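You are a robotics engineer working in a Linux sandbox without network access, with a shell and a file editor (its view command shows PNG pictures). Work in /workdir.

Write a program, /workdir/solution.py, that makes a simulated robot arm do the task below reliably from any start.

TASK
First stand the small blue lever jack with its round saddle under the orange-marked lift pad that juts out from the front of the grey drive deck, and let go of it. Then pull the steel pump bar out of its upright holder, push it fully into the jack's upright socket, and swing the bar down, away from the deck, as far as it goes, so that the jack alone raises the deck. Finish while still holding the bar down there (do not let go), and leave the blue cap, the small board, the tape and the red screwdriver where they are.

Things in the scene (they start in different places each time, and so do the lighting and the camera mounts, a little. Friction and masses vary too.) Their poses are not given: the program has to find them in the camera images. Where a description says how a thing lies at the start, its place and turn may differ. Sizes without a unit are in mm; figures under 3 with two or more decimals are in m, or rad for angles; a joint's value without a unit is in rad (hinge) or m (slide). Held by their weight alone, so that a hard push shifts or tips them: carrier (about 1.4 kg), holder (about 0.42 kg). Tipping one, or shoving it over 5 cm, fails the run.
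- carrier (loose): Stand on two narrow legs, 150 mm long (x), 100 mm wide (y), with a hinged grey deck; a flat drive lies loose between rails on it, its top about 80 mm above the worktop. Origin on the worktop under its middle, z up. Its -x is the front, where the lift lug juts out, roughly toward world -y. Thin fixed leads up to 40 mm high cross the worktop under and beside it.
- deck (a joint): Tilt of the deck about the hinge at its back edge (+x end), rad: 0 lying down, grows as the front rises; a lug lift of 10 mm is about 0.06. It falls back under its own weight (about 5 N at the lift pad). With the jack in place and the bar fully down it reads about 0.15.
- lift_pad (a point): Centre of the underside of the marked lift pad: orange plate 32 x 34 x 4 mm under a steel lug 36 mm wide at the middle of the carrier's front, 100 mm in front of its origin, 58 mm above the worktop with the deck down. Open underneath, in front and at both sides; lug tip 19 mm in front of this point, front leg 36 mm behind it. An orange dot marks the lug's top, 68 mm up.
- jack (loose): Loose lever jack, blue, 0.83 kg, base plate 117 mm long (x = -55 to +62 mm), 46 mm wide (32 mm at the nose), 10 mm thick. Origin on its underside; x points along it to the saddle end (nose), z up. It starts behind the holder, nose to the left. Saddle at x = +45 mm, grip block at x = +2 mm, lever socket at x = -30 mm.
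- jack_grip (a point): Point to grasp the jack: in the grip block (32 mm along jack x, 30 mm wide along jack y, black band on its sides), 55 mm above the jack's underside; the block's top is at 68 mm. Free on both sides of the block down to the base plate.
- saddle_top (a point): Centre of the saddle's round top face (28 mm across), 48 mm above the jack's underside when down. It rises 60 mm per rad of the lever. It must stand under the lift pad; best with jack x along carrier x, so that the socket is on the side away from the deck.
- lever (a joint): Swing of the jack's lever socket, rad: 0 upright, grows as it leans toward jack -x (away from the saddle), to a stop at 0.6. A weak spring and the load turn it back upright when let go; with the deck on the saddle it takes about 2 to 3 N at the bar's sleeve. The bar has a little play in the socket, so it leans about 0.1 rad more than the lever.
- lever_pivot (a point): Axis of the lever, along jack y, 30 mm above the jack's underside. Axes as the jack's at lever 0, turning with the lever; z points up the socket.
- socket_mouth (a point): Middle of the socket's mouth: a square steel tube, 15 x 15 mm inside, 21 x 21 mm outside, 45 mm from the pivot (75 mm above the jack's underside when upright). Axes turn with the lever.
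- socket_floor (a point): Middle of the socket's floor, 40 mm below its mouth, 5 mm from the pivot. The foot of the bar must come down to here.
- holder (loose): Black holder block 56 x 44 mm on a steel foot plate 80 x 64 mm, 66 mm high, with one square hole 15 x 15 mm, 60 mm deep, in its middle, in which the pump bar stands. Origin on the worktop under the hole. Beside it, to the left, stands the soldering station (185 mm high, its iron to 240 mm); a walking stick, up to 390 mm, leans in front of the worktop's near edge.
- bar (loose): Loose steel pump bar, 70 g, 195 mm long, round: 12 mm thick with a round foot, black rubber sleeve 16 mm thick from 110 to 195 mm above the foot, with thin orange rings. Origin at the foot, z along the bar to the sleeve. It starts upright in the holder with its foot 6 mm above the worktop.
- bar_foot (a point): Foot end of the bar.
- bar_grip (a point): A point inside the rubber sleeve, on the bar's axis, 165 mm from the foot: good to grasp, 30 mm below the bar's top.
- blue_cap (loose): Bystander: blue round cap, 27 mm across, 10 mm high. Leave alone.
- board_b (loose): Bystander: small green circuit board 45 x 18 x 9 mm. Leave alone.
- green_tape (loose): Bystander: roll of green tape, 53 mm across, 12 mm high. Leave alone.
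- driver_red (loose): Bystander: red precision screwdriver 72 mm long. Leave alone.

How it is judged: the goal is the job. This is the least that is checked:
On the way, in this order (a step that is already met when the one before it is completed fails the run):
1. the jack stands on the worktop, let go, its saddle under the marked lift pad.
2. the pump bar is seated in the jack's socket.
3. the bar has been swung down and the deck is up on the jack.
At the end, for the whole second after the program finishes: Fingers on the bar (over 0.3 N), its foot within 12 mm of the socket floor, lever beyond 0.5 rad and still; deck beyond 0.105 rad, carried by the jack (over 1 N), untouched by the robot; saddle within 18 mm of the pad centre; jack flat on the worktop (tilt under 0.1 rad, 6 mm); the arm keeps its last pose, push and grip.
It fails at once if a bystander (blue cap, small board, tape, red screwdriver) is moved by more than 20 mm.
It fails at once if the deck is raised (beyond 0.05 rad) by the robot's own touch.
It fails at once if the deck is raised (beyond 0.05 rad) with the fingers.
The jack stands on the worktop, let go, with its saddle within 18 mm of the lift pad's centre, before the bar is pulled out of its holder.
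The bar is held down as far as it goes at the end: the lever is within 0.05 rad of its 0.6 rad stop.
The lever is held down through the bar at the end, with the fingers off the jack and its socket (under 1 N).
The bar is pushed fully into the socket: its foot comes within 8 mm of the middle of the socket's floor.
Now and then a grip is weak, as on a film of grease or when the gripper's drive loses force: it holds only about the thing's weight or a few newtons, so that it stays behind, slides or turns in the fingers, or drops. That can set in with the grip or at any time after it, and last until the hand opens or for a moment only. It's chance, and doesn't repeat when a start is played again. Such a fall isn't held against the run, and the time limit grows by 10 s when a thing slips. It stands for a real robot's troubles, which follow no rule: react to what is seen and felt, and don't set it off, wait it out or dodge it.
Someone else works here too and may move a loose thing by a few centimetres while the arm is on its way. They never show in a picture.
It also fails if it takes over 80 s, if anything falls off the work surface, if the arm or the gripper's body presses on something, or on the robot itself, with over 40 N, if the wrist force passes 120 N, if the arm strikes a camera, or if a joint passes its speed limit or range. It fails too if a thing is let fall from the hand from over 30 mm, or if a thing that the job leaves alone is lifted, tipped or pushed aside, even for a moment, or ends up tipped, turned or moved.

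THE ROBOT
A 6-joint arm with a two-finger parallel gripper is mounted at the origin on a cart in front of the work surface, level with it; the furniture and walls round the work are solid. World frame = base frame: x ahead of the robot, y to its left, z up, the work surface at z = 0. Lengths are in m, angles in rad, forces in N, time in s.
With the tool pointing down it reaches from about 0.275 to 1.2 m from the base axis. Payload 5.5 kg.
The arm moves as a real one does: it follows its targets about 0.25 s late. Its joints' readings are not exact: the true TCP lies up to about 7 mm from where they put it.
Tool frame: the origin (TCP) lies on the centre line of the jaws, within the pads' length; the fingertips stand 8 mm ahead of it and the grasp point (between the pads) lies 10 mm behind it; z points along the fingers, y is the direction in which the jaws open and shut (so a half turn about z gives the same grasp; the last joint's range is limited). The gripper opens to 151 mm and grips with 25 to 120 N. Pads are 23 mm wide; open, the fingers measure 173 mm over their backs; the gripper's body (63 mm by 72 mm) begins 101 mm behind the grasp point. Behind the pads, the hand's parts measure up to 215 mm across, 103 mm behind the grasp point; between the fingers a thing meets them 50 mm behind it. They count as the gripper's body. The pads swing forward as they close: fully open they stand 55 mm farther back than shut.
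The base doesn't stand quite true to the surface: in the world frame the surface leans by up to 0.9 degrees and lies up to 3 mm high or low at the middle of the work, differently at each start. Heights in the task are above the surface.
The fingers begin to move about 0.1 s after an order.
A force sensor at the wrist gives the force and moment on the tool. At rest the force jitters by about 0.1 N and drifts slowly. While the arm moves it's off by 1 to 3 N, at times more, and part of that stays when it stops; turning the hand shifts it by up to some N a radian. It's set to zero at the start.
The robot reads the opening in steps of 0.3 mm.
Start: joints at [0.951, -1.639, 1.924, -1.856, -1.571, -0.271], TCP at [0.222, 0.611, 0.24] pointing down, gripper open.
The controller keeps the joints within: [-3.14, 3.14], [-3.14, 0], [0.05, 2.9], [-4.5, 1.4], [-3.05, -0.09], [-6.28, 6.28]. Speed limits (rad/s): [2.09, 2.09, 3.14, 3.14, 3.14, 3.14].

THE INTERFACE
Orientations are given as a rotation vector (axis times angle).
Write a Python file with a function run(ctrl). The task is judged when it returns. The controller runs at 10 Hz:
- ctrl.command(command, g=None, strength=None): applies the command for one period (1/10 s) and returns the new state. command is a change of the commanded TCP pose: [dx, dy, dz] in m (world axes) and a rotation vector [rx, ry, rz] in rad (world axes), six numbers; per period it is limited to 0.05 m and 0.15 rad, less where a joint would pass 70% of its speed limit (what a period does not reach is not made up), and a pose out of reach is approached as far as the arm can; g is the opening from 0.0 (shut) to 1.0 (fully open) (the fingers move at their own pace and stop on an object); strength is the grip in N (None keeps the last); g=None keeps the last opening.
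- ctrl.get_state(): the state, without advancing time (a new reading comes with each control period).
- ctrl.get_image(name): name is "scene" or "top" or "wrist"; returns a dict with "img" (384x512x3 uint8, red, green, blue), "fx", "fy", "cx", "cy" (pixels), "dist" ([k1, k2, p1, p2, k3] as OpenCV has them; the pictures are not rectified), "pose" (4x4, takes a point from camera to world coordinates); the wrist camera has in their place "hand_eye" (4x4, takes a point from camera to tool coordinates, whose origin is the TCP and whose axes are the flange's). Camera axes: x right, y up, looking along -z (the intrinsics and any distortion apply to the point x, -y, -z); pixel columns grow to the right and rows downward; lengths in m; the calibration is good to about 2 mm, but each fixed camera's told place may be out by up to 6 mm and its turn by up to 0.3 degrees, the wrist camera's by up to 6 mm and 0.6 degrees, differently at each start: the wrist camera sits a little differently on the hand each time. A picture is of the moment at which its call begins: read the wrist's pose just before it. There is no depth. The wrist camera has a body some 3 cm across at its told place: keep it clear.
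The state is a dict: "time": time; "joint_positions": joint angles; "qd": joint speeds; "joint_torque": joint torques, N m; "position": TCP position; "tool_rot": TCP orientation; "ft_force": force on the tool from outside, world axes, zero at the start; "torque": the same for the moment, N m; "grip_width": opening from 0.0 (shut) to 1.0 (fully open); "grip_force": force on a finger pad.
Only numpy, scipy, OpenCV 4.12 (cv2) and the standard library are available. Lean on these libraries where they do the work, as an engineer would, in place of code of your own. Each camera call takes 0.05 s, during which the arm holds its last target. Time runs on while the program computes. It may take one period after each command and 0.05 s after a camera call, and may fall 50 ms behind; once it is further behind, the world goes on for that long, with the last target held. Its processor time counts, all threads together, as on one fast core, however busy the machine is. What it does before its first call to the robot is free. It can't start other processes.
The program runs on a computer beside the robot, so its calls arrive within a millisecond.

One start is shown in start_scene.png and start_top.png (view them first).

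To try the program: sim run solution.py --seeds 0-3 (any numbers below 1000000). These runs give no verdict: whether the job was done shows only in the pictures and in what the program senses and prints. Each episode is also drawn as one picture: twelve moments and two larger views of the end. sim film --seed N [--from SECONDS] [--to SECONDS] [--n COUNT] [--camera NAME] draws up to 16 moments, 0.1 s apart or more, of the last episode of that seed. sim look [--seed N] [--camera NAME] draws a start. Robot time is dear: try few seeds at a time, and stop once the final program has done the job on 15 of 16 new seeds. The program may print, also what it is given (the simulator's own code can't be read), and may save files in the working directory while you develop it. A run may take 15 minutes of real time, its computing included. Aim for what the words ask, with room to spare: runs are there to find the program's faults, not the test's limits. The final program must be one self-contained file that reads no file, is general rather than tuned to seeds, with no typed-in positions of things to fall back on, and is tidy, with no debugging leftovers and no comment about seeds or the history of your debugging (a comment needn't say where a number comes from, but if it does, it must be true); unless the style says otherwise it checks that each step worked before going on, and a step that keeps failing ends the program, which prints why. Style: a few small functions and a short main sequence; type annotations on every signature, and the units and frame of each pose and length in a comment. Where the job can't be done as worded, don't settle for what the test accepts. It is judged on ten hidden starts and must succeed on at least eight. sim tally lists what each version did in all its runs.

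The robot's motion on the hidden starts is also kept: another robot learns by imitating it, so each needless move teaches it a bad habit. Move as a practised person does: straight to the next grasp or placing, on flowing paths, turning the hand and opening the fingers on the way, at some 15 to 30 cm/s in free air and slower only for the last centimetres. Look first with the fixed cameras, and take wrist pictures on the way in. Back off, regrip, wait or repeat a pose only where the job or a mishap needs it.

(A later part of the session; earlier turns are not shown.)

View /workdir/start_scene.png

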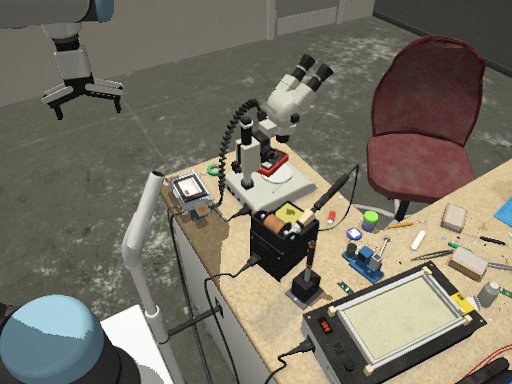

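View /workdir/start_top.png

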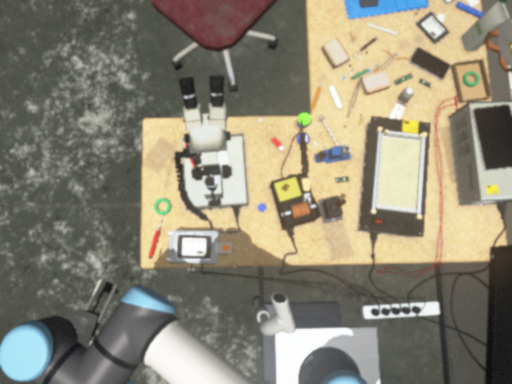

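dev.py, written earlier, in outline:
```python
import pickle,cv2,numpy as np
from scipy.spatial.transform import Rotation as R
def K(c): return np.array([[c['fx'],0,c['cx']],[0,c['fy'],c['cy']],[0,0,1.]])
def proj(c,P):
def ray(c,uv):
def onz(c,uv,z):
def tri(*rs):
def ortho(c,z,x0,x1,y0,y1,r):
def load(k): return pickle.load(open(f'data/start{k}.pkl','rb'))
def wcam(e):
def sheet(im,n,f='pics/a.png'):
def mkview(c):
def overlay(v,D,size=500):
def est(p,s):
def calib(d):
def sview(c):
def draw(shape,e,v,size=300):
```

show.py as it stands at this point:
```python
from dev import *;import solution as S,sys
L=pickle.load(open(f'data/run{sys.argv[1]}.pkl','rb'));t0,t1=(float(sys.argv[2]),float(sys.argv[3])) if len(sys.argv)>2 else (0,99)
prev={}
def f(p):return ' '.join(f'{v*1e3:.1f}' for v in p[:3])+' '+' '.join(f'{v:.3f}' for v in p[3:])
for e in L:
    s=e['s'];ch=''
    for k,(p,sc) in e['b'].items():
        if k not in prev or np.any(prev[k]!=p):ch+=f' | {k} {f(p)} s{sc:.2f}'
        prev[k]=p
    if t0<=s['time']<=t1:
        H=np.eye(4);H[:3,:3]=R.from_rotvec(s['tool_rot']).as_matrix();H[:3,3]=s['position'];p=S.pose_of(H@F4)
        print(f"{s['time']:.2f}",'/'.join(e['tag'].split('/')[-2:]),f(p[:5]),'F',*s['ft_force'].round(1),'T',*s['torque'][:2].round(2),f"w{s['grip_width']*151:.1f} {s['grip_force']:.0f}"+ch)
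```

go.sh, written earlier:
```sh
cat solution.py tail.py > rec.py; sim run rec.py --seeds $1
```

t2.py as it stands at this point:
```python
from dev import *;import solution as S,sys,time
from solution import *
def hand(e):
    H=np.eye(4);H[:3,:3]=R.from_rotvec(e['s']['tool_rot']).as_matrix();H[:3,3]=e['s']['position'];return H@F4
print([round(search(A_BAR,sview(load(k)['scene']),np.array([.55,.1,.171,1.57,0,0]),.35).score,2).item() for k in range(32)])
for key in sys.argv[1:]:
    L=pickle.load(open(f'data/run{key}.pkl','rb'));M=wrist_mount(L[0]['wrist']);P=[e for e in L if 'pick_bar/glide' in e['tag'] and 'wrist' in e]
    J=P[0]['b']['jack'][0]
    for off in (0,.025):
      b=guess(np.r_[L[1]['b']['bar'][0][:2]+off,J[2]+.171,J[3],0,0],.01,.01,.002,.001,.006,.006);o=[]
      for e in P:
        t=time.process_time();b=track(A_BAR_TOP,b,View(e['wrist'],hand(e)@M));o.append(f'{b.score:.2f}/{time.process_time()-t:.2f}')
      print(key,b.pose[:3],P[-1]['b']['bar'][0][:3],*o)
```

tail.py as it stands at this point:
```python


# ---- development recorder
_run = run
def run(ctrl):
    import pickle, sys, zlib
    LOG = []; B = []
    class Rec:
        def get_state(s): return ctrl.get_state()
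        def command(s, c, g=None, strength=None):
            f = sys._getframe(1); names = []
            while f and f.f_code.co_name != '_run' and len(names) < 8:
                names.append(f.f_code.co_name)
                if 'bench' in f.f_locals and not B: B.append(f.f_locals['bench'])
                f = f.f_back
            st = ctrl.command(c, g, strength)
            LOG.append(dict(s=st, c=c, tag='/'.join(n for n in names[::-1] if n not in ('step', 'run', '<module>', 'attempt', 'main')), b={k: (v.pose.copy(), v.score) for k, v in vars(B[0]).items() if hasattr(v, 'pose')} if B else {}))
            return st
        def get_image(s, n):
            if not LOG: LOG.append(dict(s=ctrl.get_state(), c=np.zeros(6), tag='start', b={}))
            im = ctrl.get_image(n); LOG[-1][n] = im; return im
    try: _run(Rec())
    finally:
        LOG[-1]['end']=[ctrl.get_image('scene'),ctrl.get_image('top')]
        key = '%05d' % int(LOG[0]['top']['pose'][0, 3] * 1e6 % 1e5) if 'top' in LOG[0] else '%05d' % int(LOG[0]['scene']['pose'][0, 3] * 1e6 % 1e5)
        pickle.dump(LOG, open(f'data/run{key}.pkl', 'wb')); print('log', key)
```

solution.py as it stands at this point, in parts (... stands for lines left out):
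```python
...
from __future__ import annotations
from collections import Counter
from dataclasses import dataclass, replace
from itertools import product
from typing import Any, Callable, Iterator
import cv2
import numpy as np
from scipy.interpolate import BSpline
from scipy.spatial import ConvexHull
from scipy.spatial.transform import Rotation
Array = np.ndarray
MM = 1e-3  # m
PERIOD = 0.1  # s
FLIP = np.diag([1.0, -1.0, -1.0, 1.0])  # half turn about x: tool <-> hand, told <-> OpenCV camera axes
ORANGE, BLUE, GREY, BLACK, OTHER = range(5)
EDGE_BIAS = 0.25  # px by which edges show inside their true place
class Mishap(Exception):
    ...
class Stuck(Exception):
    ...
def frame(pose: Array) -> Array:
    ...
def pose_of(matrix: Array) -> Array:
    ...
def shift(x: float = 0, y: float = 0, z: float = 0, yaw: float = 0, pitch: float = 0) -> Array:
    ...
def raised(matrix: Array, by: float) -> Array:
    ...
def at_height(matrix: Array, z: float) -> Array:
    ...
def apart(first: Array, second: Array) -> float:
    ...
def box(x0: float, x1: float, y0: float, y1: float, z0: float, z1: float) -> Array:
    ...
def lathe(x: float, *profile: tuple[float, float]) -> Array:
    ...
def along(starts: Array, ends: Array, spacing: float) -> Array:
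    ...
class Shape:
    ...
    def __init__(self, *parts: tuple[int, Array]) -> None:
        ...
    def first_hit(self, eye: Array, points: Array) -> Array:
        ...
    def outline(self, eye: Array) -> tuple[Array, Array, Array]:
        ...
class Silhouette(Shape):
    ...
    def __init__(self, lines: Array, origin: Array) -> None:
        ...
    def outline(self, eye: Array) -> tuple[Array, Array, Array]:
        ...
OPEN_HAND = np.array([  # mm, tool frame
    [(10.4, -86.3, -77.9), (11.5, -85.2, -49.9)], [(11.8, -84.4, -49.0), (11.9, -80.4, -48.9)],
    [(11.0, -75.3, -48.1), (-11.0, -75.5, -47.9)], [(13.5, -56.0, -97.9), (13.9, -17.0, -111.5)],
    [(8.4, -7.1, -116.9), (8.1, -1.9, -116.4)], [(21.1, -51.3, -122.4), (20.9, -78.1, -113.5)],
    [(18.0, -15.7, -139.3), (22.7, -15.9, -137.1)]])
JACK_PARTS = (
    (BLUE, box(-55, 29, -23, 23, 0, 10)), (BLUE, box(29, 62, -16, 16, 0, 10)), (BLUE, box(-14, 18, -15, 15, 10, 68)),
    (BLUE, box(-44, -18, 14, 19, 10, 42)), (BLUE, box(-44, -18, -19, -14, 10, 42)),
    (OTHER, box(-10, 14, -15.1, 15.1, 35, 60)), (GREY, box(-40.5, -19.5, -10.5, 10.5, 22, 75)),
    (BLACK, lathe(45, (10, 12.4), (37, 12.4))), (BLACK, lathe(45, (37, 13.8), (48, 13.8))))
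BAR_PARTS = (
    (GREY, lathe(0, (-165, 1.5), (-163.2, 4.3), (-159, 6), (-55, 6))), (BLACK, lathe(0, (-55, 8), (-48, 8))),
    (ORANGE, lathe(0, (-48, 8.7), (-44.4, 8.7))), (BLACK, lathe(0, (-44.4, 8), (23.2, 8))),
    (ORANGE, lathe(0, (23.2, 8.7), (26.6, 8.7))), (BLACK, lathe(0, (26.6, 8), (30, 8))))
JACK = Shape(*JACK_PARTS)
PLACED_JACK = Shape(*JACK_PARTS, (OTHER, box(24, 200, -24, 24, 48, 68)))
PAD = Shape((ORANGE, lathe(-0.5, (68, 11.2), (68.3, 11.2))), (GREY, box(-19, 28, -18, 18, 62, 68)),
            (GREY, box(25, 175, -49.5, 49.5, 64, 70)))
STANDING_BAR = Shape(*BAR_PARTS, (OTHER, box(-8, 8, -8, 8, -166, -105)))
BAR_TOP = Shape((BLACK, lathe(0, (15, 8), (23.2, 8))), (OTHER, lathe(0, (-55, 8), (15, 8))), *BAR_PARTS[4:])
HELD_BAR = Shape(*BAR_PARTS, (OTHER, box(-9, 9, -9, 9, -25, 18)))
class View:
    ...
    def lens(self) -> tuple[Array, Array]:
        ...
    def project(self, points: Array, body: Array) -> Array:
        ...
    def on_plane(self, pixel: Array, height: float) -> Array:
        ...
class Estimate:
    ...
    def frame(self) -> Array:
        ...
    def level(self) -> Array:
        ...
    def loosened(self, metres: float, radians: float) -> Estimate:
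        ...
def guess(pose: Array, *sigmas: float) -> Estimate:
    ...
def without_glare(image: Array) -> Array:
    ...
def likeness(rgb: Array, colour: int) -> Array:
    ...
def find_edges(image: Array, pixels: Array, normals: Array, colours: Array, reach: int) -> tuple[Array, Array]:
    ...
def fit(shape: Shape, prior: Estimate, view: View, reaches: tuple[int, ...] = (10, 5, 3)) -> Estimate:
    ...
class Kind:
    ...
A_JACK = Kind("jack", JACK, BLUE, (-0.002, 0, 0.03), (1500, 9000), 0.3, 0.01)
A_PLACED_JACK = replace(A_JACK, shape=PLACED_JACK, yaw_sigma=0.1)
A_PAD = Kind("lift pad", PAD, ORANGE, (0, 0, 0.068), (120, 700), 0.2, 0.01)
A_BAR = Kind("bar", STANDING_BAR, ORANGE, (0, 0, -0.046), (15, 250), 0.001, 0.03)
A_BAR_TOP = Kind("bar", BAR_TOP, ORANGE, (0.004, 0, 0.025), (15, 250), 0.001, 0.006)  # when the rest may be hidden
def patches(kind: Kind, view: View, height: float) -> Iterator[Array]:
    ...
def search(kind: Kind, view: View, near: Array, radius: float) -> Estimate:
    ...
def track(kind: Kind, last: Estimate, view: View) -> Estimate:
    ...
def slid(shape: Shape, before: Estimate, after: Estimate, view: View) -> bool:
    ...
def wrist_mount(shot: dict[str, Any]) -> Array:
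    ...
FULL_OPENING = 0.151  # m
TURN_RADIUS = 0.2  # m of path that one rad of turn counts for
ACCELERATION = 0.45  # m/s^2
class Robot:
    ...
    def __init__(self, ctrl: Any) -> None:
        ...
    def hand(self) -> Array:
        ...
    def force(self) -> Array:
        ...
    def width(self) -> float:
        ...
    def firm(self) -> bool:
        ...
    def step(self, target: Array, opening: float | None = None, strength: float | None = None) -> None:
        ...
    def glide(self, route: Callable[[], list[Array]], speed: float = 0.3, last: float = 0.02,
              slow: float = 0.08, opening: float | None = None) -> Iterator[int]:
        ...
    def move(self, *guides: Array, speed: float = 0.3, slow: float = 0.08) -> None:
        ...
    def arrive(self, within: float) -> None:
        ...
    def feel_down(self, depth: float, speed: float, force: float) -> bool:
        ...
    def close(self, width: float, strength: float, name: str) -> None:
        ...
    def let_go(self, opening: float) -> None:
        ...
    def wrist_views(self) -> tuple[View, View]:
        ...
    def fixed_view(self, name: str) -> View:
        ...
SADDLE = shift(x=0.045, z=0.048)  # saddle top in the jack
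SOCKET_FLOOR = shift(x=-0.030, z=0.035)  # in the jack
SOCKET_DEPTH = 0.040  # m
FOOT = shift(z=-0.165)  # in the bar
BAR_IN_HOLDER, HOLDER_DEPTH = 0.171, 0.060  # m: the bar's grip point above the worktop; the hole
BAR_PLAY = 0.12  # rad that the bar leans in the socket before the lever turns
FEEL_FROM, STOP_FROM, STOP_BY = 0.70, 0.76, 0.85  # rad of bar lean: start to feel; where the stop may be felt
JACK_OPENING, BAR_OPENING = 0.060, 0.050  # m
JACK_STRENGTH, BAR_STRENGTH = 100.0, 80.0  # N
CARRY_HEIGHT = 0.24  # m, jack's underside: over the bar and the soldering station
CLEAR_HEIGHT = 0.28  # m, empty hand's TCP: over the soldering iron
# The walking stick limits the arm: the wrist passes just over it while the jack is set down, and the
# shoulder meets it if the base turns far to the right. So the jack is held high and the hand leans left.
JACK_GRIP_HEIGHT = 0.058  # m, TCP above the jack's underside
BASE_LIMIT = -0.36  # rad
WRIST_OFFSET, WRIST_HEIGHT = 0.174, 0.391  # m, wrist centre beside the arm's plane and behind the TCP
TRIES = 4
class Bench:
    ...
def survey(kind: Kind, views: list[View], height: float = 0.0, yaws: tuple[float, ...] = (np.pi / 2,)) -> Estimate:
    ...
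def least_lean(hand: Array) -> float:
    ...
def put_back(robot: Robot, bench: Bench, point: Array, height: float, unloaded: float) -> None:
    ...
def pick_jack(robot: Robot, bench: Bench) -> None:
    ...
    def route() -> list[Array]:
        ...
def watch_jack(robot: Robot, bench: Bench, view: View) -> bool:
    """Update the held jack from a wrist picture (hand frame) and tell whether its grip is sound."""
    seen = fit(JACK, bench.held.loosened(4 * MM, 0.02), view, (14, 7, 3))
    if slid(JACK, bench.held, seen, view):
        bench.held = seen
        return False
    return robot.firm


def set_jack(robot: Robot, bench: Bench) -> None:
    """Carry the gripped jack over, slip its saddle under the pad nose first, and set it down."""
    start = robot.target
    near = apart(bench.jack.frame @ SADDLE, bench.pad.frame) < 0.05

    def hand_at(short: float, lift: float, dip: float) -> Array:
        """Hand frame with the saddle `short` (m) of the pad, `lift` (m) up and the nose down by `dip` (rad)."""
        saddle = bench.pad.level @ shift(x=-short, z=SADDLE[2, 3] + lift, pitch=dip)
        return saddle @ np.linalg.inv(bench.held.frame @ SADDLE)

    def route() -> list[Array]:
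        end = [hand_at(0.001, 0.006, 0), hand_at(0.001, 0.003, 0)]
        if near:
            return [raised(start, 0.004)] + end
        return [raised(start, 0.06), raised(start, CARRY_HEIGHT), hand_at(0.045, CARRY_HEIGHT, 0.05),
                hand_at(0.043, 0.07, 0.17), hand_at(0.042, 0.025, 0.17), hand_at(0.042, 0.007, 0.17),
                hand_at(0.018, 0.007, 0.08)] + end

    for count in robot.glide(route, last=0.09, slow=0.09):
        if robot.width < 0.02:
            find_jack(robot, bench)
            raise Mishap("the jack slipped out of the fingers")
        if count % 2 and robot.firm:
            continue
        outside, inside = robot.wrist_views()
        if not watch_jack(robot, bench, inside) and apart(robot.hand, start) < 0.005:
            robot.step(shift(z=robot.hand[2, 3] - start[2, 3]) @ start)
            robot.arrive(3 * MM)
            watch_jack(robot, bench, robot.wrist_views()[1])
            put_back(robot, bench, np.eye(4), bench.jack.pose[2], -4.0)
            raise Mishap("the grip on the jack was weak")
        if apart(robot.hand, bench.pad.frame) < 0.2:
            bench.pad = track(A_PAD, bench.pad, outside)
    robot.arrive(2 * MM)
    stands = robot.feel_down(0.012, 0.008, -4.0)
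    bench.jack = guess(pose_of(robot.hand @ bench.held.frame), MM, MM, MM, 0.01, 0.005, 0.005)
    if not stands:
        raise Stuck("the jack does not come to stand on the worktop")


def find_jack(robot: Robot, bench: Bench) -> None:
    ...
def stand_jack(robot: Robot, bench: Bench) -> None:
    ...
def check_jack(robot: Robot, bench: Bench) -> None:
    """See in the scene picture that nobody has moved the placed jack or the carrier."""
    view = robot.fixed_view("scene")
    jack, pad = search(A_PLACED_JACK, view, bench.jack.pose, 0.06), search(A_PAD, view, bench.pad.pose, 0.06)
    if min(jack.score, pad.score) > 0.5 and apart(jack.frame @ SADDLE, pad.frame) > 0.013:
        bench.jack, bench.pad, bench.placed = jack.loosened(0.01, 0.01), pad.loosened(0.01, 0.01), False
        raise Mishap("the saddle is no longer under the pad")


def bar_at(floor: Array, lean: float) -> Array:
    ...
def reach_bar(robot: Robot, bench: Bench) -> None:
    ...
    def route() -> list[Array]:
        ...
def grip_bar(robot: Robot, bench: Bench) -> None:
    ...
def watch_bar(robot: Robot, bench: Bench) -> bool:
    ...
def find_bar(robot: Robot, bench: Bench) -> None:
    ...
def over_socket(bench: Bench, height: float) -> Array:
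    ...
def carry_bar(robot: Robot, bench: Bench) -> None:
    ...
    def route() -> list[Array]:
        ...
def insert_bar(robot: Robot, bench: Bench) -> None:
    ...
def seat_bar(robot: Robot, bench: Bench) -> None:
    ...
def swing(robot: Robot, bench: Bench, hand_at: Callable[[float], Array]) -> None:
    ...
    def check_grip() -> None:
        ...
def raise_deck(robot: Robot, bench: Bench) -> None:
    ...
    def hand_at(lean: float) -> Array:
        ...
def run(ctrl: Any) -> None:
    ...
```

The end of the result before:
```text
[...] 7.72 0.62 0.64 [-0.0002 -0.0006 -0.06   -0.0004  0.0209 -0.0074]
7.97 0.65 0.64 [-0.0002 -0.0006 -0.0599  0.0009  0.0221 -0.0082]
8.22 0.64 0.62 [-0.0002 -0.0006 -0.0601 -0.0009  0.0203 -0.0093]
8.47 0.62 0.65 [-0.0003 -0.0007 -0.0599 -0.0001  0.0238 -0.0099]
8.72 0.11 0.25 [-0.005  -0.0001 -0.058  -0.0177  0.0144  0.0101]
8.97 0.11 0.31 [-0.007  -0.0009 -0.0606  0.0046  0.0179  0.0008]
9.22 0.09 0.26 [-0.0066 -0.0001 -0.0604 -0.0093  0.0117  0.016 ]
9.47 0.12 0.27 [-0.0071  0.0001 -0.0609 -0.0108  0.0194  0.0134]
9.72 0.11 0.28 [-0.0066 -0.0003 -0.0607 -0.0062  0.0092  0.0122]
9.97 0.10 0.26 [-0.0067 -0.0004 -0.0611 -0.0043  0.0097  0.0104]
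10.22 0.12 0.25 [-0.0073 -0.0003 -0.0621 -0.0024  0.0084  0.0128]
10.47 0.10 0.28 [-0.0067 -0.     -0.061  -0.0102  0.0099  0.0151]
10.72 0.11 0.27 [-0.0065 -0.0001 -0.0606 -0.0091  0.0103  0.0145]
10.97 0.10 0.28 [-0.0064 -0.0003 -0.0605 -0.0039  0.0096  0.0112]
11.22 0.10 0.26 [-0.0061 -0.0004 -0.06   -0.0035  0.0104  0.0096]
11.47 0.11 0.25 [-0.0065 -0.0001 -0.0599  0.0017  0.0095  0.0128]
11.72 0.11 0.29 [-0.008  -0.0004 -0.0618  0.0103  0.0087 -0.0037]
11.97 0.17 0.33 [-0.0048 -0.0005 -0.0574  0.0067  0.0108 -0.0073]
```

```bash
cd /workdir && cat > t2.py <<'E'
from dev import *;import solution as S
def V(sh):return S.View({**sh,'img':S.without_glare(sh['img'])},np.array(sh['pose'])@F4)
ims=[]
for k in '83401 08314 01088 65520 74989 88221 72318 64267 49581 88652'.split():
    L=pickle.load(open(f'data/run{k}.pkl','rb'))
    for e in L[1:]:
        if 'scene' in e and 'jack' in e['b']:
            v=V(e['scene']);j,p=e['b']['jack'][0],e['b']['pad'][0]
            a,b=S.search(S.A_PLACED_JACK,v,j,.06),S.search(S.A_PAD,v,p,.06)
            print(k,'true',((S.frame(j)@S.SADDLE)[:2,3]-p[:2])*1e3,'seen',((a.frame@S.SADDLE)[:2,3]-b.pose[:2])*1e3,(a.pose-j)[:3]*1e3,(b.pose-p)[:3]*1e3,round(a.score,2),round(b.score,2))
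    if 'end' in L[-1]:
        for sh in L[-1]['end']:
            v=V(sh);p=L[-1]['b']['pad'][0];c=v.project(np.array([[0,0,.068],[0,0,.093]]),S.frame(p));u=c[0].astype(int)
            im=cv2.resize(sh['img'][u[1]-40:u[1]+40,u[0]-40:u[0]+40],None,fx=5,fy=5,interpolation=cv2.INTER_CUBIC)
            for q in c:cv2.circle(im,tuple(((q-u+40.5)*5).astype(int)),3,(0,255,0),-1)
            ims.append(im)
sheet(ims,4)
J=[]
for k in range(32):
    d=load(k);J.append(S.survey(S.A_JACK,[V(d['scene']),V(d['top'])]).pose[[0,1,3]])
J=np.array(J);print(J.min(0),J.max(0));print(np.sort(J[:,1]+.062*np.sin(J[:,2])))
E
python3 t2.py
```

View /workdir/pics/a.png

```text
83401 true [-0.4008 -0.3139] seen [-1.8534 -3.6886] [-3.2898 -3.7488  1.5528] [-2.0217 -0.3145 -2.0716] 0.57 0.76
08314 true [-0.1806  0.1007] seen [-2.4275 -5.8993] [-2.4961  3.6456  1.5374] [-0.4426  9.6965 -0.1468] 0.77 0.81
01088 true [-0.2511 -0.9734] seen [-2.3929 -8.7116] [-10.4078  -3.4729  -0.0257] [-8.1189  4.2593 -2.8524] 0.76 0.82
65520 true [-0.0605  0.5407] seen [-1.8109 -3.0367] [-5.9127 -0.8287  2.3226] [-4.5233  2.8677 -1.0855] 0.56 0.85
74989 true [-0.7485 -0.7989] seen [-2.7498 -6.7799] [-9.4675 -5.5112  1.1905] [-7.6416  0.5408 -1.8702] 0.7 0.81
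88221 true [-0.2881 -0.1575] seen [-1.7617 -4.8826] [ -8.2596 -10.533    0.9045] [-6.5763 -5.7608 -3.4508] 0.69 0.82
72318 true [-1.2055  4.4972] seen [-3.333  -4.7224] [-9.2746  0.4278  0.9769] [-7.3483  9.7262 -3.9524] 0.74 0.74
64267 true [-0.48   -0.5915] seen [-2.2213 -4.2432] [-3.6898 -0.3479  0.309 ] [-2.152   3.3202 -2.6411] 0.74 0.79
49581 true [-0.4101 -4.4135] seen [ -2.9984 -14.919 ] [-8.5025 -4.5543  0.0277] [-5.6744  5.9642 -1.3267] 0.72 0.76
49581 true [-0.1685 -0.3702] seen [-2.7835 -9.2488] [-8.0033 -1.5777 -0.0226] [-5.4125  7.3522 -1.863 ] 0.65 0.77
88652 true [0.125  0.8715] seen [-2.7163 -6.6374] [ 1.3979 -8.0583  2.5132] [ 3.6325 -0.39   -2.5544] 0.68 0.83
[ 0.6013 -0.063   1.252 ] [ 0.707  -0.0018  1.9817]
[-0.0017 -0.0012  0.0001  0.0028  0.0035  0.0056  0.0081  0.0083  0.0086  0.0099  0.0101  0.0121  0.0198  0.0209  0.0209  0.0212  0.0256  0.0268  0.0274  0.0283  0.0291  0.0301  0.0306  0.0347
  0.0357  0.0358  0.0402  0.0459  0.0496  0.0498  0.0511  0.0559]
```

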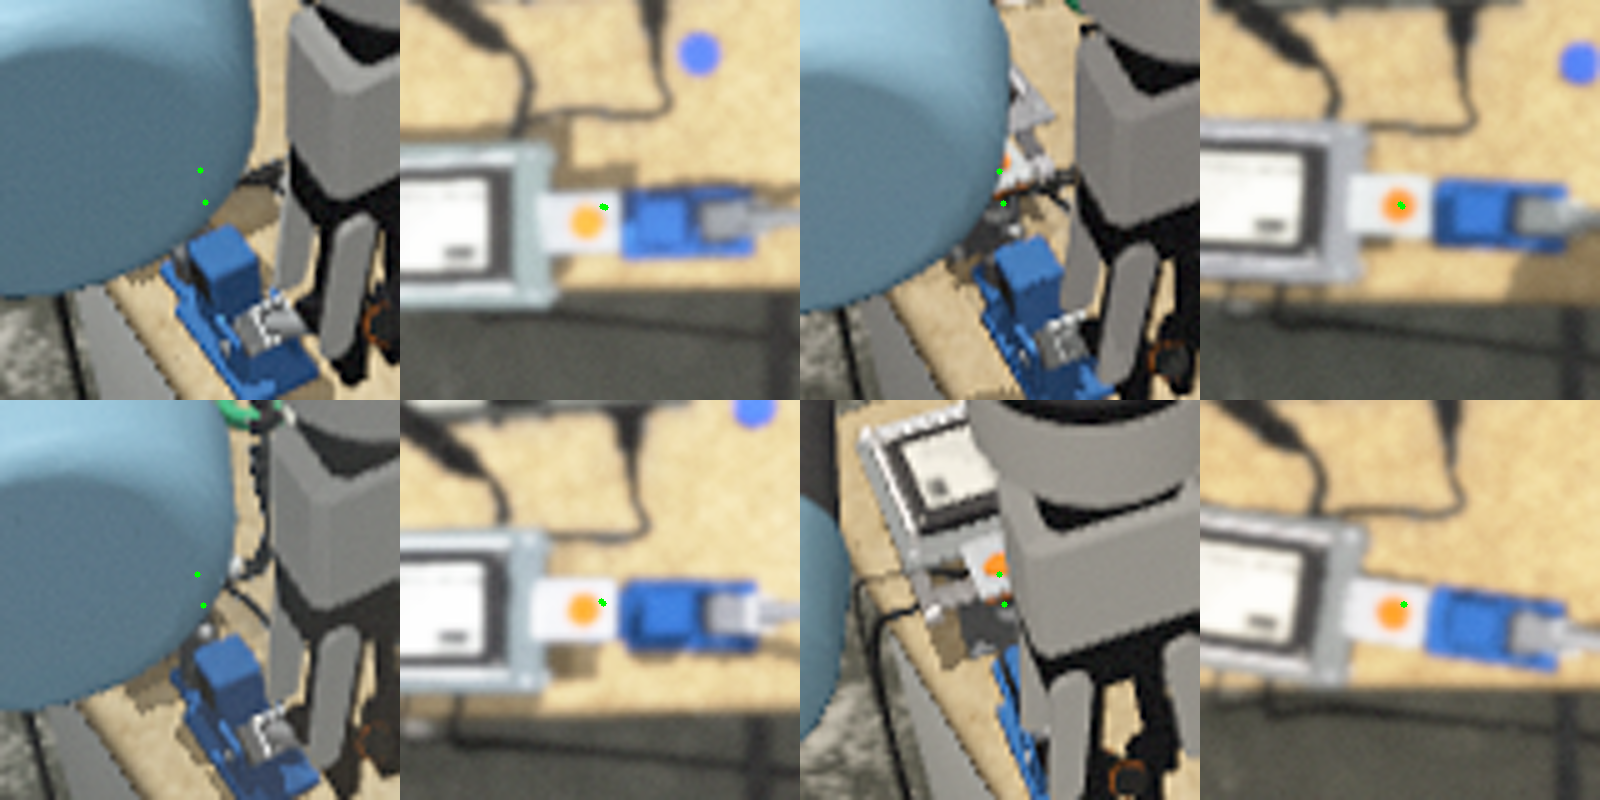

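```bash
cd /workdir && python3 - <<'E'
s=open('solution.py').read()
def rep(a,b):
    global s
    assert s.count(a)==1,a
    s=s.replace(a,b)
rep('''    seen = fit(JACK, bench.held.loosened(4 * MM, 0.02), view, (14, 7, 3))
    if slid''','''    seen = fit(JACK, bench.held.loosened(4 * MM, 0.02), view, (14, 7, 3))
    if seen.score < 0.4:  # it may have turned between the pads, or slid far
        fits = []
        for turn, drop in ((-0.25, 0), (-0.12, 0), (0.12, 0), (0.25, 0), (0, 0.012)):
            pose = pose_of(shift(z=0.01 - drop, pitch=turn) @ shift(z=-0.01) @ bench.held.frame)
            fits.append(fit(JACK, guess(pose, 5 * MM, MM, 4 * MM, 0.01, 0.08, 0.01), view, (10, 6, 3)))
        seen = max([replace(seen, score=seen.score + 0.1)] * 0 + fits, key=lambda estimate: estimate.score)
    if slid''')
open('sol_try.py','w').write(s)
E
cat > t3.py <<'E'
from dev import *;import solution as S,time
for k in '83401 08314 01088 65520 74989 88221 72318 64267 49581 88652'.split():
    L=pickle.load(open(f'data/run{k}.pkl','rb'));m=S.wrist_mount(L[0]['wrist'])
    P=[e for e in L if 'pick_jack' in e['tag']]
    print(k,'start',L[1]['b']['jack'][0][[0,1,3]],'->',P[-1]['b']['jack'][0][[0,1,3]])
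    o=''
    for e in L:
        if 'wrist' in e and 'set_jack' in e['tag']:
            v=S.View(e['wrist'],m);h=S.guess(e['b']['held'][0],*[1e-3]*3,.005,.005,.005)
            b=S.fit(S.JACK,h.loosened(.004,.02),v,(14,7,3));o+=f' {b.score:.2f}'
            if b.score<.45:
                t=time.process_time();fits=[]
                for turn, drop in ((-0.25, 0), (-0.12, 0), (0.12, 0), (0.25, 0), (0, 0.012)):
                    pose = S.pose_of(S.shift(z=0.01 - drop, pitch=turn) @ S.shift(z=-0.01) @ h.frame)
                    fits.append(S.fit(S.JACK, S.guess(pose, .005, .001, .004, 0.01, 0.08, 0.01), v, (10, 6, 3)))
                c=max(fits,key=lambda x:x.score);d=c.pose-h.pose
                o+=f'[{c.score:.2f} x{d[0]*1e3:.0f} z{d[2]*1e3:.0f} p{d[4]:.2f} {(time.process_time()-t)*1e3:.0f}ms]'
    print(o)
E
OMP_NUM_THREADS=1 python3 t3.py; python3 show.py 72318 9.8 12.2; cat kin.py
```

```text
83401 start [ 0.6633 -0.0569  1.3456] -> [ 0.6393 -0.0442  1.3422]
 0.55 0.54 0.53 0.55 0.50 0.48 0.50 0.53 0.51 0.47 0.51 0.49 0.49 0.50 0.49 0.54 0.45[0.46 x-0 z-1 p0.01 82ms] 0.37[0.40 x-1 z-2 p0.01 81ms] 0.27[0.29 x-1 z-3 p0.01 81ms]
08314 start [ 0.7014 -0.0108  1.6186] -> [ 0.6986 -0.0187  1.6134]
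 0.66 0.65 0.69 0.69 0.69 0.61 0.61 0.65 0.64 0.62 0.65 0.65 0.61 0.61 0.60 0.64 0.50 0.43[0.44 x-0 z-0 p0.01 80ms] 0.27[0.32 x-9 z1 p0.15 81ms]
01088 start [ 0.6618 -0.0324  1.5908] -> [ 0.6732 -0.033   1.5799]
 0.70 0.66 0.61 0.63 0.56 0.51 0.54 0.58 0.46 0.53 0.52 0.51 0.50 0.49 0.44[0.49 x-0 z1 p0.01 81ms] 0.48 0.42[0.55 x-10 z1 p0.17 82ms] 0.43[0.42 x-1 z0 p0.02 82ms] 0.35[0.36 x-9 z-0 p0.14 81ms]
65520 start [ 0.6864 -0.0352  1.3731] -> [ 0.6825 -0.0191  1.4219]
 0.72 0.64 0.70 0.63 0.58 0.58 0.47 0.45[0.49 x-10 z1 p0.17 81ms] 0.42[0.47 x-6 z-2 p0.08 82ms] 0.44[0.51 x-8 z-1 p0.13 81ms] 0.43[0.44 x-1 z-2 p0.01 81ms] 0.48 0.39[0.45 x-9 z-1 p0.14 82ms] 0.43[0.47 x-0 z-1 p0.01 79ms] 0.46 0.43[0.46 x-0 z-1 p0.01 80ms] 0.54 0.49 0.48 0.37[0.39 x-3 z2 p0.07 81ms] 0.32[0.37 x3 z1 p-0.06 81ms]
74989 start [ 0.6604 -0.0154  1.4202] -> [ 0.6371 -0.0336  1.4279]
 0.58 0.52 0.54 0.55 0.53 0.51 0.52 0.48 0.46 0.52 0.57 0.54 0.54 0.54 0.60 0.60 0.52 0.42[0.45 x-1 z-0 p0.01 80ms] 0.30[0.36 x1 z1 p-0.03 80ms]
88221 start [ 0.6768 -0.0626  1.7597] -> [ 0.6831 -0.0601  1.7498]
 0.65 0.63 0.66 0.62 0.62 0.55 0.51 0.63 0.58 0.56 0.53 0.51 0.54 0.56 0.56 0.57 0.39[0.54 x-0 z0 p0.01 79ms] 0.43[0.52 x-9 z3 p0.18 85ms] 0.38[0.41 x-3 z2 p0.06 91ms]
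72318 start [ 0.6818 -0.0123  1.5976] -> [ 0.6895 -0.0209  1.6002]
 0.56 0.57 0.52 0.54 0.45[0.47 x0 z1 p0.01 82ms] 0.41[0.41 x-1 z1 p0.02 82ms] 0.41[0.48 x-1 z2 p0.04 97ms] 0.43[0.50 x-1 z1 p0.02 87ms] 0.53 0.52 0.53 0.52 0.56 0.58 0.60 0.60 0.42[0.54 x0 z1 p0.01 81ms] 0.38[0.35 x3 z1 p-0.03 81ms] 0.40[0.38 x5 z6 p-0.02 80ms] 0.30[0.34 x-9 z2 p0.16 80ms]
64267 start [ 0.6487 -0.0249  1.3594] -> [ 0.6336 -0.0581  1.358 ]
 0.68 0.65 0.62 0.56 0.54 0.55 0.63 0.61 0.66 0.58 0.64 0.63 0.59 0.57 0.55 0.53 0.47 0.37[0.40 x-7 z3 p0.14 80ms] 0.30[0.30 x2 z2 p-0.02 81ms]
49581 start [ 0.6934 -0.0018  1.9487] -> [0.4097 0.2484 1.5266]
 0.56 0.56 0.60 0.64 0.64 0.62 0.65 0.25[0.65 x-24 z2 p0.31 81ms] 0.31[0.59 x-25 z2 p0.31 82ms] 0.26[0.68 x-25 z2 p0.31 80ms] 0.27[0.63 x-25 z1 p0.31 81ms] 0.28[0.66 x-25 z2 p0.32 81ms] 0.26[0.65 x-25 z2 p0.32 80ms] 0.25[0.67 x-24 z2 p0.32 80ms] 0.28[0.70 x-25 z2 p0.32 80ms] 0.27[0.67 x-24 z2 p0.31 79ms] 0.28[0.65 x-24 z2 p0.31 80ms] 0.26[0.63 x-24 z2 p0.31 83ms] 0.25[0.66 x-23 z2 p0.29 82ms] 0.29[0.59 x-22 z2 p0.27 80ms] 0.33[0.46 x-17 z1 p0.19 80ms] 0.28[0.36 x1 z1 p-0.00 81ms] 0.28[0.33 x2 z2 p-0.01 80ms]
88652 start [ 0.6577 -0.0523  1.7969] -> [ 0.6508 -0.0529  1.7861]
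 0.66 0.65 0.68 0.62 0.57 0.54 0.60 0.59 0.60 0.61 0.61 0.59 0.57 0.60 0.64 0.67 0.44[0.60 x0 z0 p-0.00 80ms] 0.42[0.45 x-2 z3 p0.06 79ms] 0.38[0.42 x-4 z3 p0.09 79ms] 0.35[0.37 x-9 z1 p0.14 79ms]
9.88 set_jack/glide 389.7 241.5 70.3 1.585 0.067 F -0.1 -0.3 -8.9 T 0.36 0.07 w24.9 103 | pad 390.5 308.7 -3.0 1.578 0.003 0.003 s0.80
9.97 set_jack/glide 389.7 245.7 70.1 1.586 0.047 F 0.4 0.4 -9.4 T 0.23 0.08 w24.9 103
10.12 set_jack/glide 389.5 252.7 68.7 1.587 0.012 F 0.6 -0.4 -7.7 T 0.02 0.09 w24.9 103 | pad 390.5 308.6 -3.0 1.578 0.002 0.003 s0.72
10.22 set_jack/glide 389.5 257.1 67.3 1.587 -0.009 F 0.5 -0.5 -9.2 T -0.04 0.07 w24.9 103
10.38 set_jack/arrive 389.5 261.5 64.9 1.587 -0.032 F 0.7 -0.6 -9.1 T -0.21 0.09 w24.9 103 | pad 390.4 308.3 -3.1 1.578 0.003 0.004 s0.76
10.47 set_jack/arrive 389.5 263.0 64.0 1.587 -0.039 F 0.4 -0.0 -8.4 T -0.28 0.09 w24.9 103
10.57 set_jack/feel_down 389.5 263.8 63.5 1.587 -0.043 F -0.0 0.6 -8.9 T -0.31 0.09 w24.9 103
10.68 set_jack/feel_down 389.6 264.1 63.1 1.587 -0.045 F 0.3 0.6 -8.7 T -0.35 0.08 w24.9 103
10.78 set_jack/feel_down 389.5 264.3 62.4 1.587 -0.046 F 0.0 0.4 -8.8 T -0.35 0.08 w24.9 103
10.88 set_jack/feel_down 389.5 264.4 61.7 1.587 -0.046 F 0.1 0.1 -9.0 T -0.36 0.08 w24.9 103
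10.97 set_jack/feel_down 389.6 264.4 61.0 1.587 -0.046 F -0.4 0.4 -8.8 T -0.36 0.09 w24.9 103
11.07 set_jack/feel_down 389.6 264.5 60.3 1.587 -0.046 F -0.3 1.0 -5.6 T -0.2 0.31 w24.9 104
11.18 set_jack/feel_down 389.9 264.6 59.8 1.587 -0.047 F -1.0 2.1 0.4 T -0.07 0.87 w24.9 105
11.28 set_jack/feel_down 390.3 264.7 59.4 1.587 -0.047 F -2.2 2.4 5.7 T 0.01 1.36 w24.9 105
11.38 stand_jack/let_go 390.3 264.7 59.4 1.587 -0.047 F -2.2 1.4 4.7 T -0.29 1.35 w24.9 105 | jack 390.8 262.7 -4.4 1.578 -0.000 0.000 s0.00
11.47 stand_jack/let_go 390.2 264.6 59.4 1.587 -0.047 F 0.3 0.0 -0.4 T -0.14 0.05 w39.1 0
11.57 stand_jack/let_go 390.3 264.6 59.6 1.587 -0.047 F 0.1 0.0 -0.1 T -0.15 0.06 w55.3 0
11.72 reach_bar/glide 390.2 264.6 60.0 1.587 -0.047 F 0.3 0.4 -1.0 T -0.15 0.06 w60.1 0 | jack 390.1 267.1 1.5 1.597 0.000 0.002 s0.79 | pad 390.3 307.6 -3.1 1.578 0.003 0.004 s0.65 | bar 559.7 -21.7 172.5 1.597 0.000 0.000 s0.00
11.82 reach_bar/glide 390.1 264.6 62.9 1.587 -0.047 F 0.1 0.6 -0.8 T -0.15 0.07 w50.0 0
11.93 reach_bar/glide 390.2 264.6 70.7 1.587 -0.046 F 0.5 0.8 -0.8 T -0.16 0.06 w50.0 0
12.03 reach_bar/glide 390.5 264.6 84.2 1.587 -0.044 F 0.4 0.4 -2.0 T -0.16 0.06 w50.0 0
12.12 reach_bar/glide 391.0 264.7 103.8 1.587 -0.038 F -0.8 0.1 -1.6 T -0.15 0.06 w50.0 0
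import numpy as np
from scipy.spatial.transform import Rotation as R
M={'10e':(.1807,-.6127,-.57155,.17415,.11985,.11655),'10':(.1273,-.612,-.5723,.163941,.1157,.0922)}
def fk(q,m='10e'):
    d1,a2,a3,d4,d5,d6=M[m];T=np.diag([-1,-1,1,1.]);out=[]
    for t,d,a,al in zip(q,(d1,0,0,d4,d5,d6),(0,a2,a3,0,0,0),(np.pi/2,0,0,np.pi/2,-np.pi/2,0)):
        c,s,ca,sa=np.cos(t),np.sin(t),np.cos(al),np.sin(al)
        T=T@np.array([[c,-s*ca,s*sa,a*c],[s,c*ca,-c*sa,a*s],[0,sa,ca,d],[0,0,0,1]]);out.append(T)
    return out
from scipy.optimize import least_squares
def tcp(q):
    T=fk(q)[-1]@np.array([[0,1,0,0],[-1,0,0,0],[0,0,1,.2745],[0,0,0,1.]]);return T
Q0=np.array([0.951,-1.639,1.924,-1.856,-1.571,-0.271])
def ik(p,Rm,q0):
    f=lambda q:np.r_[tcp(q)[:3,3]-p,R.from_matrix(tcp(q)[:3,:3].T@Rm).as_rotvec()]
    return least_squares(f,q0).x
def segd(a,b,c,d):
    t=np.linspace(0,1,40)[:,None];A=a+(b-a)*t;B=c+(d-c)*t
    return np.linalg.norm(A[:,None]-B[None],axis=2).min()
def stickclear(q):
    o=fk(q);s=(np.array([.178,.187,.161]),np.array([.277,.169,.370]));P=[t[:3,3] for t in o];z3=o[2][:3,2];z4=o[3][:3,2];z5=o[4][:3,2]
    caps={'fore':(P[1]+z3*.039,P[2]+z3*.039,.043),'w1':(P[2]+z3*.009,P[2]+z3*.169,.046),'w2':(P[3]-z4*.03,P[4]+z4*.01,.046),'w3':(P[4],P[5]+z5*.16,.046),'upper':(P[0]+z3*.176,P[1]+z3*.176,.06)}
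    return {k:round(segd(a,b,*s)-r-.022,3) for k,(a,b,r) in caps.items()}
```

```bash
cd /workdir && python3 show.py 72318 4.8 9.9 | grep held; cat > t3.py <<'E'
from dev import *;import solution as S,time
for k in '83401 08314 01088 65520 74989 88221 72318 64267 49581 88652'.split():
    L=pickle.load(open(f'data/run{k}.pkl','rb'));m=S.wrist_mount(L[0]['wrist'])
    o=k;h=None
    for e in L:
        if 'set_jack' not in e['tag']: h=None;continue
        if h is None:
            h=S.guess(e['b']['held'][0],*[2e-4]*3,.002,.002,.002);o+=f"\n  held {h.pose} {e['b']['held'][1]:.2f}:"
        if 'wrist' in e:
            v=S.View(e['wrist'],m)
            a=S.fit(S.JACK,h,v,(3,))
            b=S.fit(S.JACK,h.loosened(.004,.02),v,(14,7,3));o+=f' {a.score:.2f}/{b.score:.2f}'
            d=b.pose-h.pose
            if S.slid(S.JACK,h,S.replace(b,score=1),v):o+=f'[t{e["s"]["time"]:.1f} x{d[0]*1e3:.0f} z{d[2]*1e3:.0f} p{d[4]:.2f}]'
    print(o)
E
OMP_NUM_THREADS=1 python3 t3.py
```

```text
5.38 set_jack/glide 690.2 -21.0 59.7 1.600 0.001 F 2.5 0.2 2.8 T -0.06 -0.87 w24.9 102 | held -0.2 0.3 -58.3 -0.002 0.018 0.007 s0.56
9.62 set_jack/glide 389.9 230.5 70.9 1.581 0.122 F 0.4 -0.4 -9.3 T 0.73 0.01 w24.9 103 | pad 390.5 308.6 -3.0 1.579 0.003 0.003 s0.78 | held -5.0 0.6 -63.7 -0.008 0.047 0.017 s0.41
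83401
  held [-0.     -0.0007 -0.0593  0.0023  0.0183 -0.0125] 0.53: 0.52/0.54 0.51/0.54 0.52/0.54 0.54/0.55 0.50/0.50 0.47/0.48 0.50/0.50 0.56/0.53 0.48/0.51 0.46/0.46 0.51/0.52 0.49/0.49 0.51/0.49 0.49/0.48 0.50/0.49 0.53/0.54 0.44/0.45 0.37/0.37 0.26/0.27
08314
  held [-0.      0.0007 -0.0594 -0.0016  0.0142  0.0115] 0.68: 0.67/0.67 0.66/0.65 0.66/0.69 0.69/0.69 0.68/0.69 0.58/0.61 0.60/0.61 0.65/0.65 0.62/0.63 0.61/0.62 0.64/0.65 0.64/0.65 0.63/0.58 0.63/0.61 0.61/0.60 0.61/0.64 0.51/0.51 0.41/0.44 0.26/0.28
01088
  held [-0.0001  0.0002 -0.0595  0.0005  0.014   0.0051] 0.68: 0.67/0.69 0.65/0.67 0.61/0.61 0.61/0.63 0.57/0.55 0.52/0.50 0.53/0.54 0.56/0.58 0.47/0.46 0.51/0.52 0.52/0.52 0.50/0.51 0.49/0.50 0.47/0.49 0.43/0.44 0.43/0.48 0.39/0.43 0.40/0.43 0.32/0.35
65520
  held [-0.     -0.0005 -0.0593 -0.0014  0.0103 -0.0077] 0.72: 0.57/0.72
  held [-0.0001 -0.0004 -0.0593 -0.0019  0.0142 -0.0066] 0.64: 0.62/0.63 0.69/0.70 0.57/0.63 0.61/0.58 0.54/0.61 0.47/0.47 0.46/0.45 0.45/0.42 0.47/0.44 0.39/0.47 0.50/0.47 0.46/0.42 0.47/0.44 0.45/0.46 0.44/0.44 0.52/0.54 0.55/0.50[t12.1 x-3 z-0 p0.05] 0.46/0.48 0.36/0.38 0.31/0.35
74989
  held [ 0.     -0.0005 -0.0594  0.0014 -0.     -0.0097] 0.59: 0.57/0.58 0.52/0.52 0.51/0.54 0.47/0.54 0.50/0.52 0.47/0.51 0.53/0.52 0.47/0.48 0.46/0.46 0.50/0.52 0.55/0.56 0.56/0.54 0.54/0.54 0.56/0.55 0.58/0.60 0.60/0.60 0.50/0.52 0.43/0.42 0.30/0.30
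88221
  held [-0.      0.0007 -0.0592 -0.0009  0.0112  0.0092] 0.66: 0.60/0.66 0.62/0.63 0.64/0.66 0.63/0.62 0.60/0.62 0.58/0.55 0.53/0.50 0.56/0.64 0.57/0.57 0.55/0.56 0.55/0.53 0.52/0.53 0.54/0.54 0.54/0.56 0.55/0.56 0.53/0.56 0.58/0.39[t9.7 x-4 z-2 p0.05] 0.45/0.43 0.35/0.38
72318
  held [-0.0002  0.0003 -0.0583 -0.0023  0.0175  0.0068] 0.56: 0.55/0.56 0.56/0.57 0.54/0.52 0.53/0.54 0.47/0.45 0.39/0.41 0.37/0.41 0.41/0.43 0.44/0.52 0.50/0.53 0.48/0.53 0.47/0.53 0.57/0.56 0.53/0.58 0.58/0.60 0.57/0.60 0.53/0.43[t9.5 x-5 z-5 p0.03] 0.33/0.35 0.38/0.40 0.31/0.29
64267
  held [ 0.0007 -0.0005 -0.0596  0.0006 -0.0109 -0.0085] 0.65: 0.65/0.68 0.64/0.64 0.62/0.62 0.53/0.56 0.52/0.53 0.56/0.55 0.64/0.63 0.62/0.61 0.63/0.66 0.63/0.58 0.63/0.64 0.61/0.63 0.59/0.59 0.54/0.57 0.56/0.55 0.56/0.53 0.50/0.46 0.40/0.37 0.30/0.29
49581
  held [ 0.     -0.0005 -0.0595  0.0009  0.0108 -0.0055] 0.59: 0.60/0.56 0.50/0.56
  held [ 0.0001 -0.0006 -0.0596  0.0011  0.0178 -0.0072] 0.57: 0.58/0.61 0.63/0.64 0.64/0.64 0.65/0.62 0.62/0.65 0.12/0.26[t8.7 x-5 z1 p-0.00] 0.10/0.31[t9.0 x-7 z-1 p-0.00] 0.09/0.27[t9.2 x-6 z-0 p-0.01] 0.11/0.34[t9.5 x-7 z-1 p0.00] 0.11/0.26[t9.7 x-7 z-1 p-0.01] 0.10/0.27[t10.0 x-7 z-1 p-0.01] 0.12/0.27[t10.2 x-7 z-1 p-0.01] 0.09/0.30[t10.5 x-6 z-1 p-0.01] 0.11/0.29[t10.7 x-6 z-1 p-0.01] 0.10/0.29[t11.0 x-6 z-1 p-0.01] 0.10/0.24[t11.2 x-6 z-1 p-0.01] 0.11/0.26[t11.5 x-6 z-0 p-0.01] 0.11/0.29[t11.7 x-8 z-2 p-0.01] 0.17/0.32[t12.0 x-5 z2 p-0.01]
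  held [-0.0005 -0.0006 -0.0594  0.0007 -0.0113 -0.0077] 0.36: 0.34/0.28 0.33/0.28
88652
  held [-0.0002  0.0002 -0.0592 -0.0011  0.0234  0.0045] 0.68: 0.67/0.66 0.68/0.65 0.66/0.67 0.55/0.62 0.48/0.57 0.48/0.54 0.50/0.61 0.56/0.60 0.51/0.60[t7.6 x-0 z-5 p0.01] 0.55/0.64 0.50/0.61[t8.1 x-0 z-5 p0.01] 0.50/0.59[t8.3 x-0 z-5 p0.01] 0.42/0.56[t8.6 x-0 z-5 p0.01] 0.48/0.62[t8.8 x-0 z-5 p0.01] 0.50/0.65 0.57/0.66 0.44/0.43[t9.6 x-4 z-5 p0.06] 0.30/0.42[t9.8 x0 z-4 p0.01] 0.29/0.38[t10.1 x0 z-4 p0.01] 0.28/0.28[t10.3 x1 z-3 p0.01]
```

```bash
cd /workdir && cat > t4.py <<'E'
from kin import *;import solution as S
for px,py in((.385,.29),(.385,.32),(.42,.29),(.42,.32)):
  for turn in(-.3,-.15,0,.15,.3):
    held=S.shift(z=.01,pitch=turn)@S.shift(z=-.01)@S.shift(z=-.0595);o=[]
    for short,lift,dip in((.042,.008,.17),(.018,.008,.08),(0,0,0)):
        H=S.shift(px,py,0,1.57)@S.shift(x=-short,z=.048+lift,pitch=dip)@np.linalg.inv(held@S.SADDLE)@S.FLIP
        q=ik(H[:3,3],H[:3,:3],Q0);c=stickclear(q);k=min(c,key=c.get);o.append((k,float(c[k])))
    print(px,py,turn,o)
E
python3 t4.py
```

```text
0.385 0.29 -0.3 [('w1', 0.04), ('w1', 0.038), ('w1', 0.028)]
0.385 0.29 -0.15 [('w1', 0.029), ('w1', 0.028), ('w1', 0.017)]
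0.385 0.29 0 [('w1', 0.028), ('w1', 0.025), ('w1', 0.013)]
0.385 0.29 0.15 [('w1', 0.028), ('w1', 0.023), ('w1', 0.008)]
0.385 0.29 0.3 [('w2', 0.025), ('w2', 0.018), ('w2', 0.004)]
0.385 0.32 -0.3 [('w1', 0.058), ('w1', 0.054), ('w1', 0.042)]
0.385 0.32 -0.15 [('w1', 0.04), ('w1', 0.036), ('w1', 0.023)]
0.385 0.32 0 [('w1', 0.031), ('w1', 0.027), ('w1', 0.013)]
0.385 0.32 0.15 [('w1', 0.028), ('w1', 0.022), ('w1', 0.007)]
0.385 0.32 0.3 [('w1', 0.025), ('w2', 0.015), ('w2', -0.003)]
0.42 0.29 -0.3 [('fore', 0.058), ('fore', 0.057), ('w1', 0.046)]
0.42 0.29 -0.15 [('w1', 0.044), ('w1', 0.041), ('w1', 0.03)]
0.42 0.29 0 [('w1', 0.036), ('w1', 0.032), ('w1', 0.019)]
0.42 0.29 0.15 [('w1', 0.032), ('w1', 0.026), ('w2', 0.009)]
0.42 0.29 0.3 [('w2', 0.026), ('w2', 0.018), ('w2', 0.004)]
0.42 0.32 -0.3 [('fore', 0.073), ('fore', 0.071), ('fore', 0.06)]
0.42 0.32 -0.15 [('w1', 0.056), ('w1', 0.052), ('w1', 0.04)]
0.42 0.32 0 [('w1', 0.042), ('w1', 0.037), ('w1', 0.023)]
0.42 0.32 0.15 [('w1', 0.034), ('w1', 0.027), ('w1', 0.011)]
0.42 0.32 0.3 [('w2', 0.025), ('w2', 0.015), ('w2', -0.003)]
```

```bash
cd /workdir && rm sol_try.py && python3 - <<'E'
s=open('solution.py').read()
def rep(a,b):
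    global s
    assert s.count(a)==1,a
    s=s.replace(a,b)
rep('''    seen = fit(JACK, bench.held.loosened(4 * MM, 0.02), view, (14, 7, 3))
    if slid(JACK, bench.held, seen, view):
''','''    steady = fit(JACK, bench.held, view, (3,))
    priors = [bench.held.loosened(4 * MM, 0.02)]
    if steady.score < 0.22:  # it may have turned between the pads, or slid far
        for turn, drop in ((-0.25, 0), (-0.12, 0), (0.12, 0), (0.25, 0), (0, 0.012)):
            pose = pose_of(shift(z=0.01 - drop, pitch=turn) @ shift(z=-0.01) @ bench.held.frame)
            priors.append(guess(pose, 5 * MM, MM, 4 * MM, 0.01, 0.08, 0.01))
    seen = max((fit(JACK, prior, view, (12, 6, 3)) for prior in priors), key=lambda estimate: estimate.score)
    if seen.score > steady.score + 0.15 and slid(JACK, bench.held, seen, view):
''')
rep('''    near = apart(bench.jack.frame @ SADDLE, bench.pad.frame) < 0.05
''','''    near = apart(bench.jack.frame @ SADDLE, bench.pad.frame) < 0.05
    aside = shift(y=min(0.0, IRON_LIMIT - (bench.jack.frame @ SADDLE)[1, 3])) @ start
    ground = 0.0  # m by which the worktop has been felt higher than it looked
''')
rep("z=SADDLE[2, 3] + lift, pitch=dip","z=SADDLE[2, 3] + ground + lift, pitch=dip")
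rep('''        end = [hand_at(0.001, 0.006, 0), hand_at(0.001, 0.003, 0)]
        if near:
            return [raised(start, 0.004)] + end
        return [raised(start, 0.06), raised(start, CARRY_HEIGHT), hand_at(0.045, CARRY_HEIGHT, 0.05),
                hand_at(0.043, 0.07, 0.17), hand_at(0.042, 0.025, 0.17), hand_at(0.042, 0.007, 0.17),
                hand_at(0.018, 0.007, 0.08)] + end
''','''        end = [hand_at(0.001, 0.007, 0), hand_at(0.001, 0.005, 0)]
        if near:
            return [raised(start, 0.006)] + end
        up = [raised(start, 0.04), raised(aside, 0.08), raised(aside, 0.16), raised(aside, CARRY_HEIGHT)]
        down = [hand_at(0.045, CARRY_HEIGHT, 0.05), hand_at(0.043, 0.07, 0.17), hand_at(0.042, 0.025, 0.17)]
        return up + down + [hand_at(0.042, 0.008, 0.17), hand_at(0.018, 0.008, 0.08)] + end
''')
rep('''        if count % 2 and robot.firm:
            continue
''','''        if count > 4 and robot.force[2] > 0 and apart(robot.hand, bench.pad.frame) < 0.12:
            ground = min(ground + 2 * MM, 6 * MM)
        if count % 2 and robot.firm:
            continue
''')
rep("stands = robot.feel_down(0.012, 0.008, -4.0)","stands = robot.feel_down(0.018, 0.01, -4.0)")
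rep("CARRY_HEIGHT = 0.24  # m, jack's underside: over the bar and the soldering station","CARRY_HEIGHT = 0.26  # m, jack's underside: over the bar, the soldering station and its iron\nIRON_LIMIT = 0.01  # m, world y beyond which the saddle is not lifted high, as the iron overhangs there")
rep("pad.frame) > 0.013:","pad.frame) > 0.018:")
open('solution.py','w').write(s)
t=open('tail.py').read()
t=t.replace("        LOG[-1]['end']=[ctrl.get_image('scene'),ctrl.get_image('top')]\n","")
t=t.replace("            st = ctrl.command(c, g, strength)\n","""            if FAULT:
                tag, n, w = FAULT
                if tag in names: CNT[0] += 1
                if CNT[0] >= n and not CNT[1]:
                    if g is not None and g > 0.2: CNT[1] = 1
                    else: g = w / 151
            st = ctrl.command(c, g, strength)
""").replace("LOG = []; B = []","LOG = []; B = []; CNT = [0, 0]")
open('tail.py','w').write(t)
open('go.sh','w').write('(cat solution.py tail.py; echo "FAULT = ${2:-None}") > rec.py; sim run rec.py --seeds $1\n')
E
(sh go.sh 28 "('swing',12,15.9)"; sh go.sh 30 "('carry_bar',18,15.9)"; sh go.sh 31 "('carry_bar',2,17)") | tee out.txt; python3 summ.py
```

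```text
seed 28: ran (28.71 s, 0.16 s of it while the program computed)
  peaks (forces smoothed over 0.04 s; joint_speed as a share of its limit): {'wrist_N': 21.6, 'joint_speed': 0.34}
  printed:
    Trying again: the bar slipped in the fingers.
    Done: the bar is held down at the lever's stop.
    log 49581
seed 28 drawn, picture: /workdir/pics/film_53_28.png
1 run
seed 30: ran (28.32 s, 0.17 s of it while the program computed)
  peaks (forces smoothed over 0.04 s; joint_speed as a share of its limit): {'wrist_N': 21.78, 'joint_speed': 0.32}
  printed:
    Trying again: the jack slipped out of the fingers.
    Done: the bar is held down at the lever's stop.
    log 40643
seed 30 drawn, picture: /workdir/pics/film_54_30.png
1 run
seed 31: ran (27.78 s, 0.33 s of it while the program computed)
  peaks (forces smoothed over 0.04 s; joint_speed as a share of its limit): {'wrist_N': 22.54, 'joint_speed': 0.32}; upsets: ['jack was moved 18 mm at 3.6 s']
  printed:
    Trying again: the grip on the bar was weak.
    Done: the bar is held down at the lever's stop.
    log 39291
seed 31 drawn, picture: /workdir/pics/film_55_31.png
1 run
49581 q1min -0.350 jack mv9 z7.7 s0.64 pad mv11 z2.3 s0.77 | setF 11 z4.9 | miss 0.9 floor 1.3 F18 lat1.8 held -0.682 s0.86 | lean 0.814 F[-2.1 -1.6  5.2]
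40643 q1min -0.350 jack mv37 z4.8 s0.54 pad mv3 z-2.5 s0.79 | setF 7 z1.1 | miss 0.6 floor 2.9 F3 lat1.0 held -0.669 s0.74 | lean 0.812 F[-3.2 -1.   6. ]
39291 q1min -0.360 jack mv14 z6.0 s0.73 pad mv7 z0.6 s0.73 | setF 21 z1.9 | miss 0.6 floor 1.4 F20 lat1.2 held -0.703 s0.86 | lean 0.825 F[-2.5 -1.6  6.6]
```

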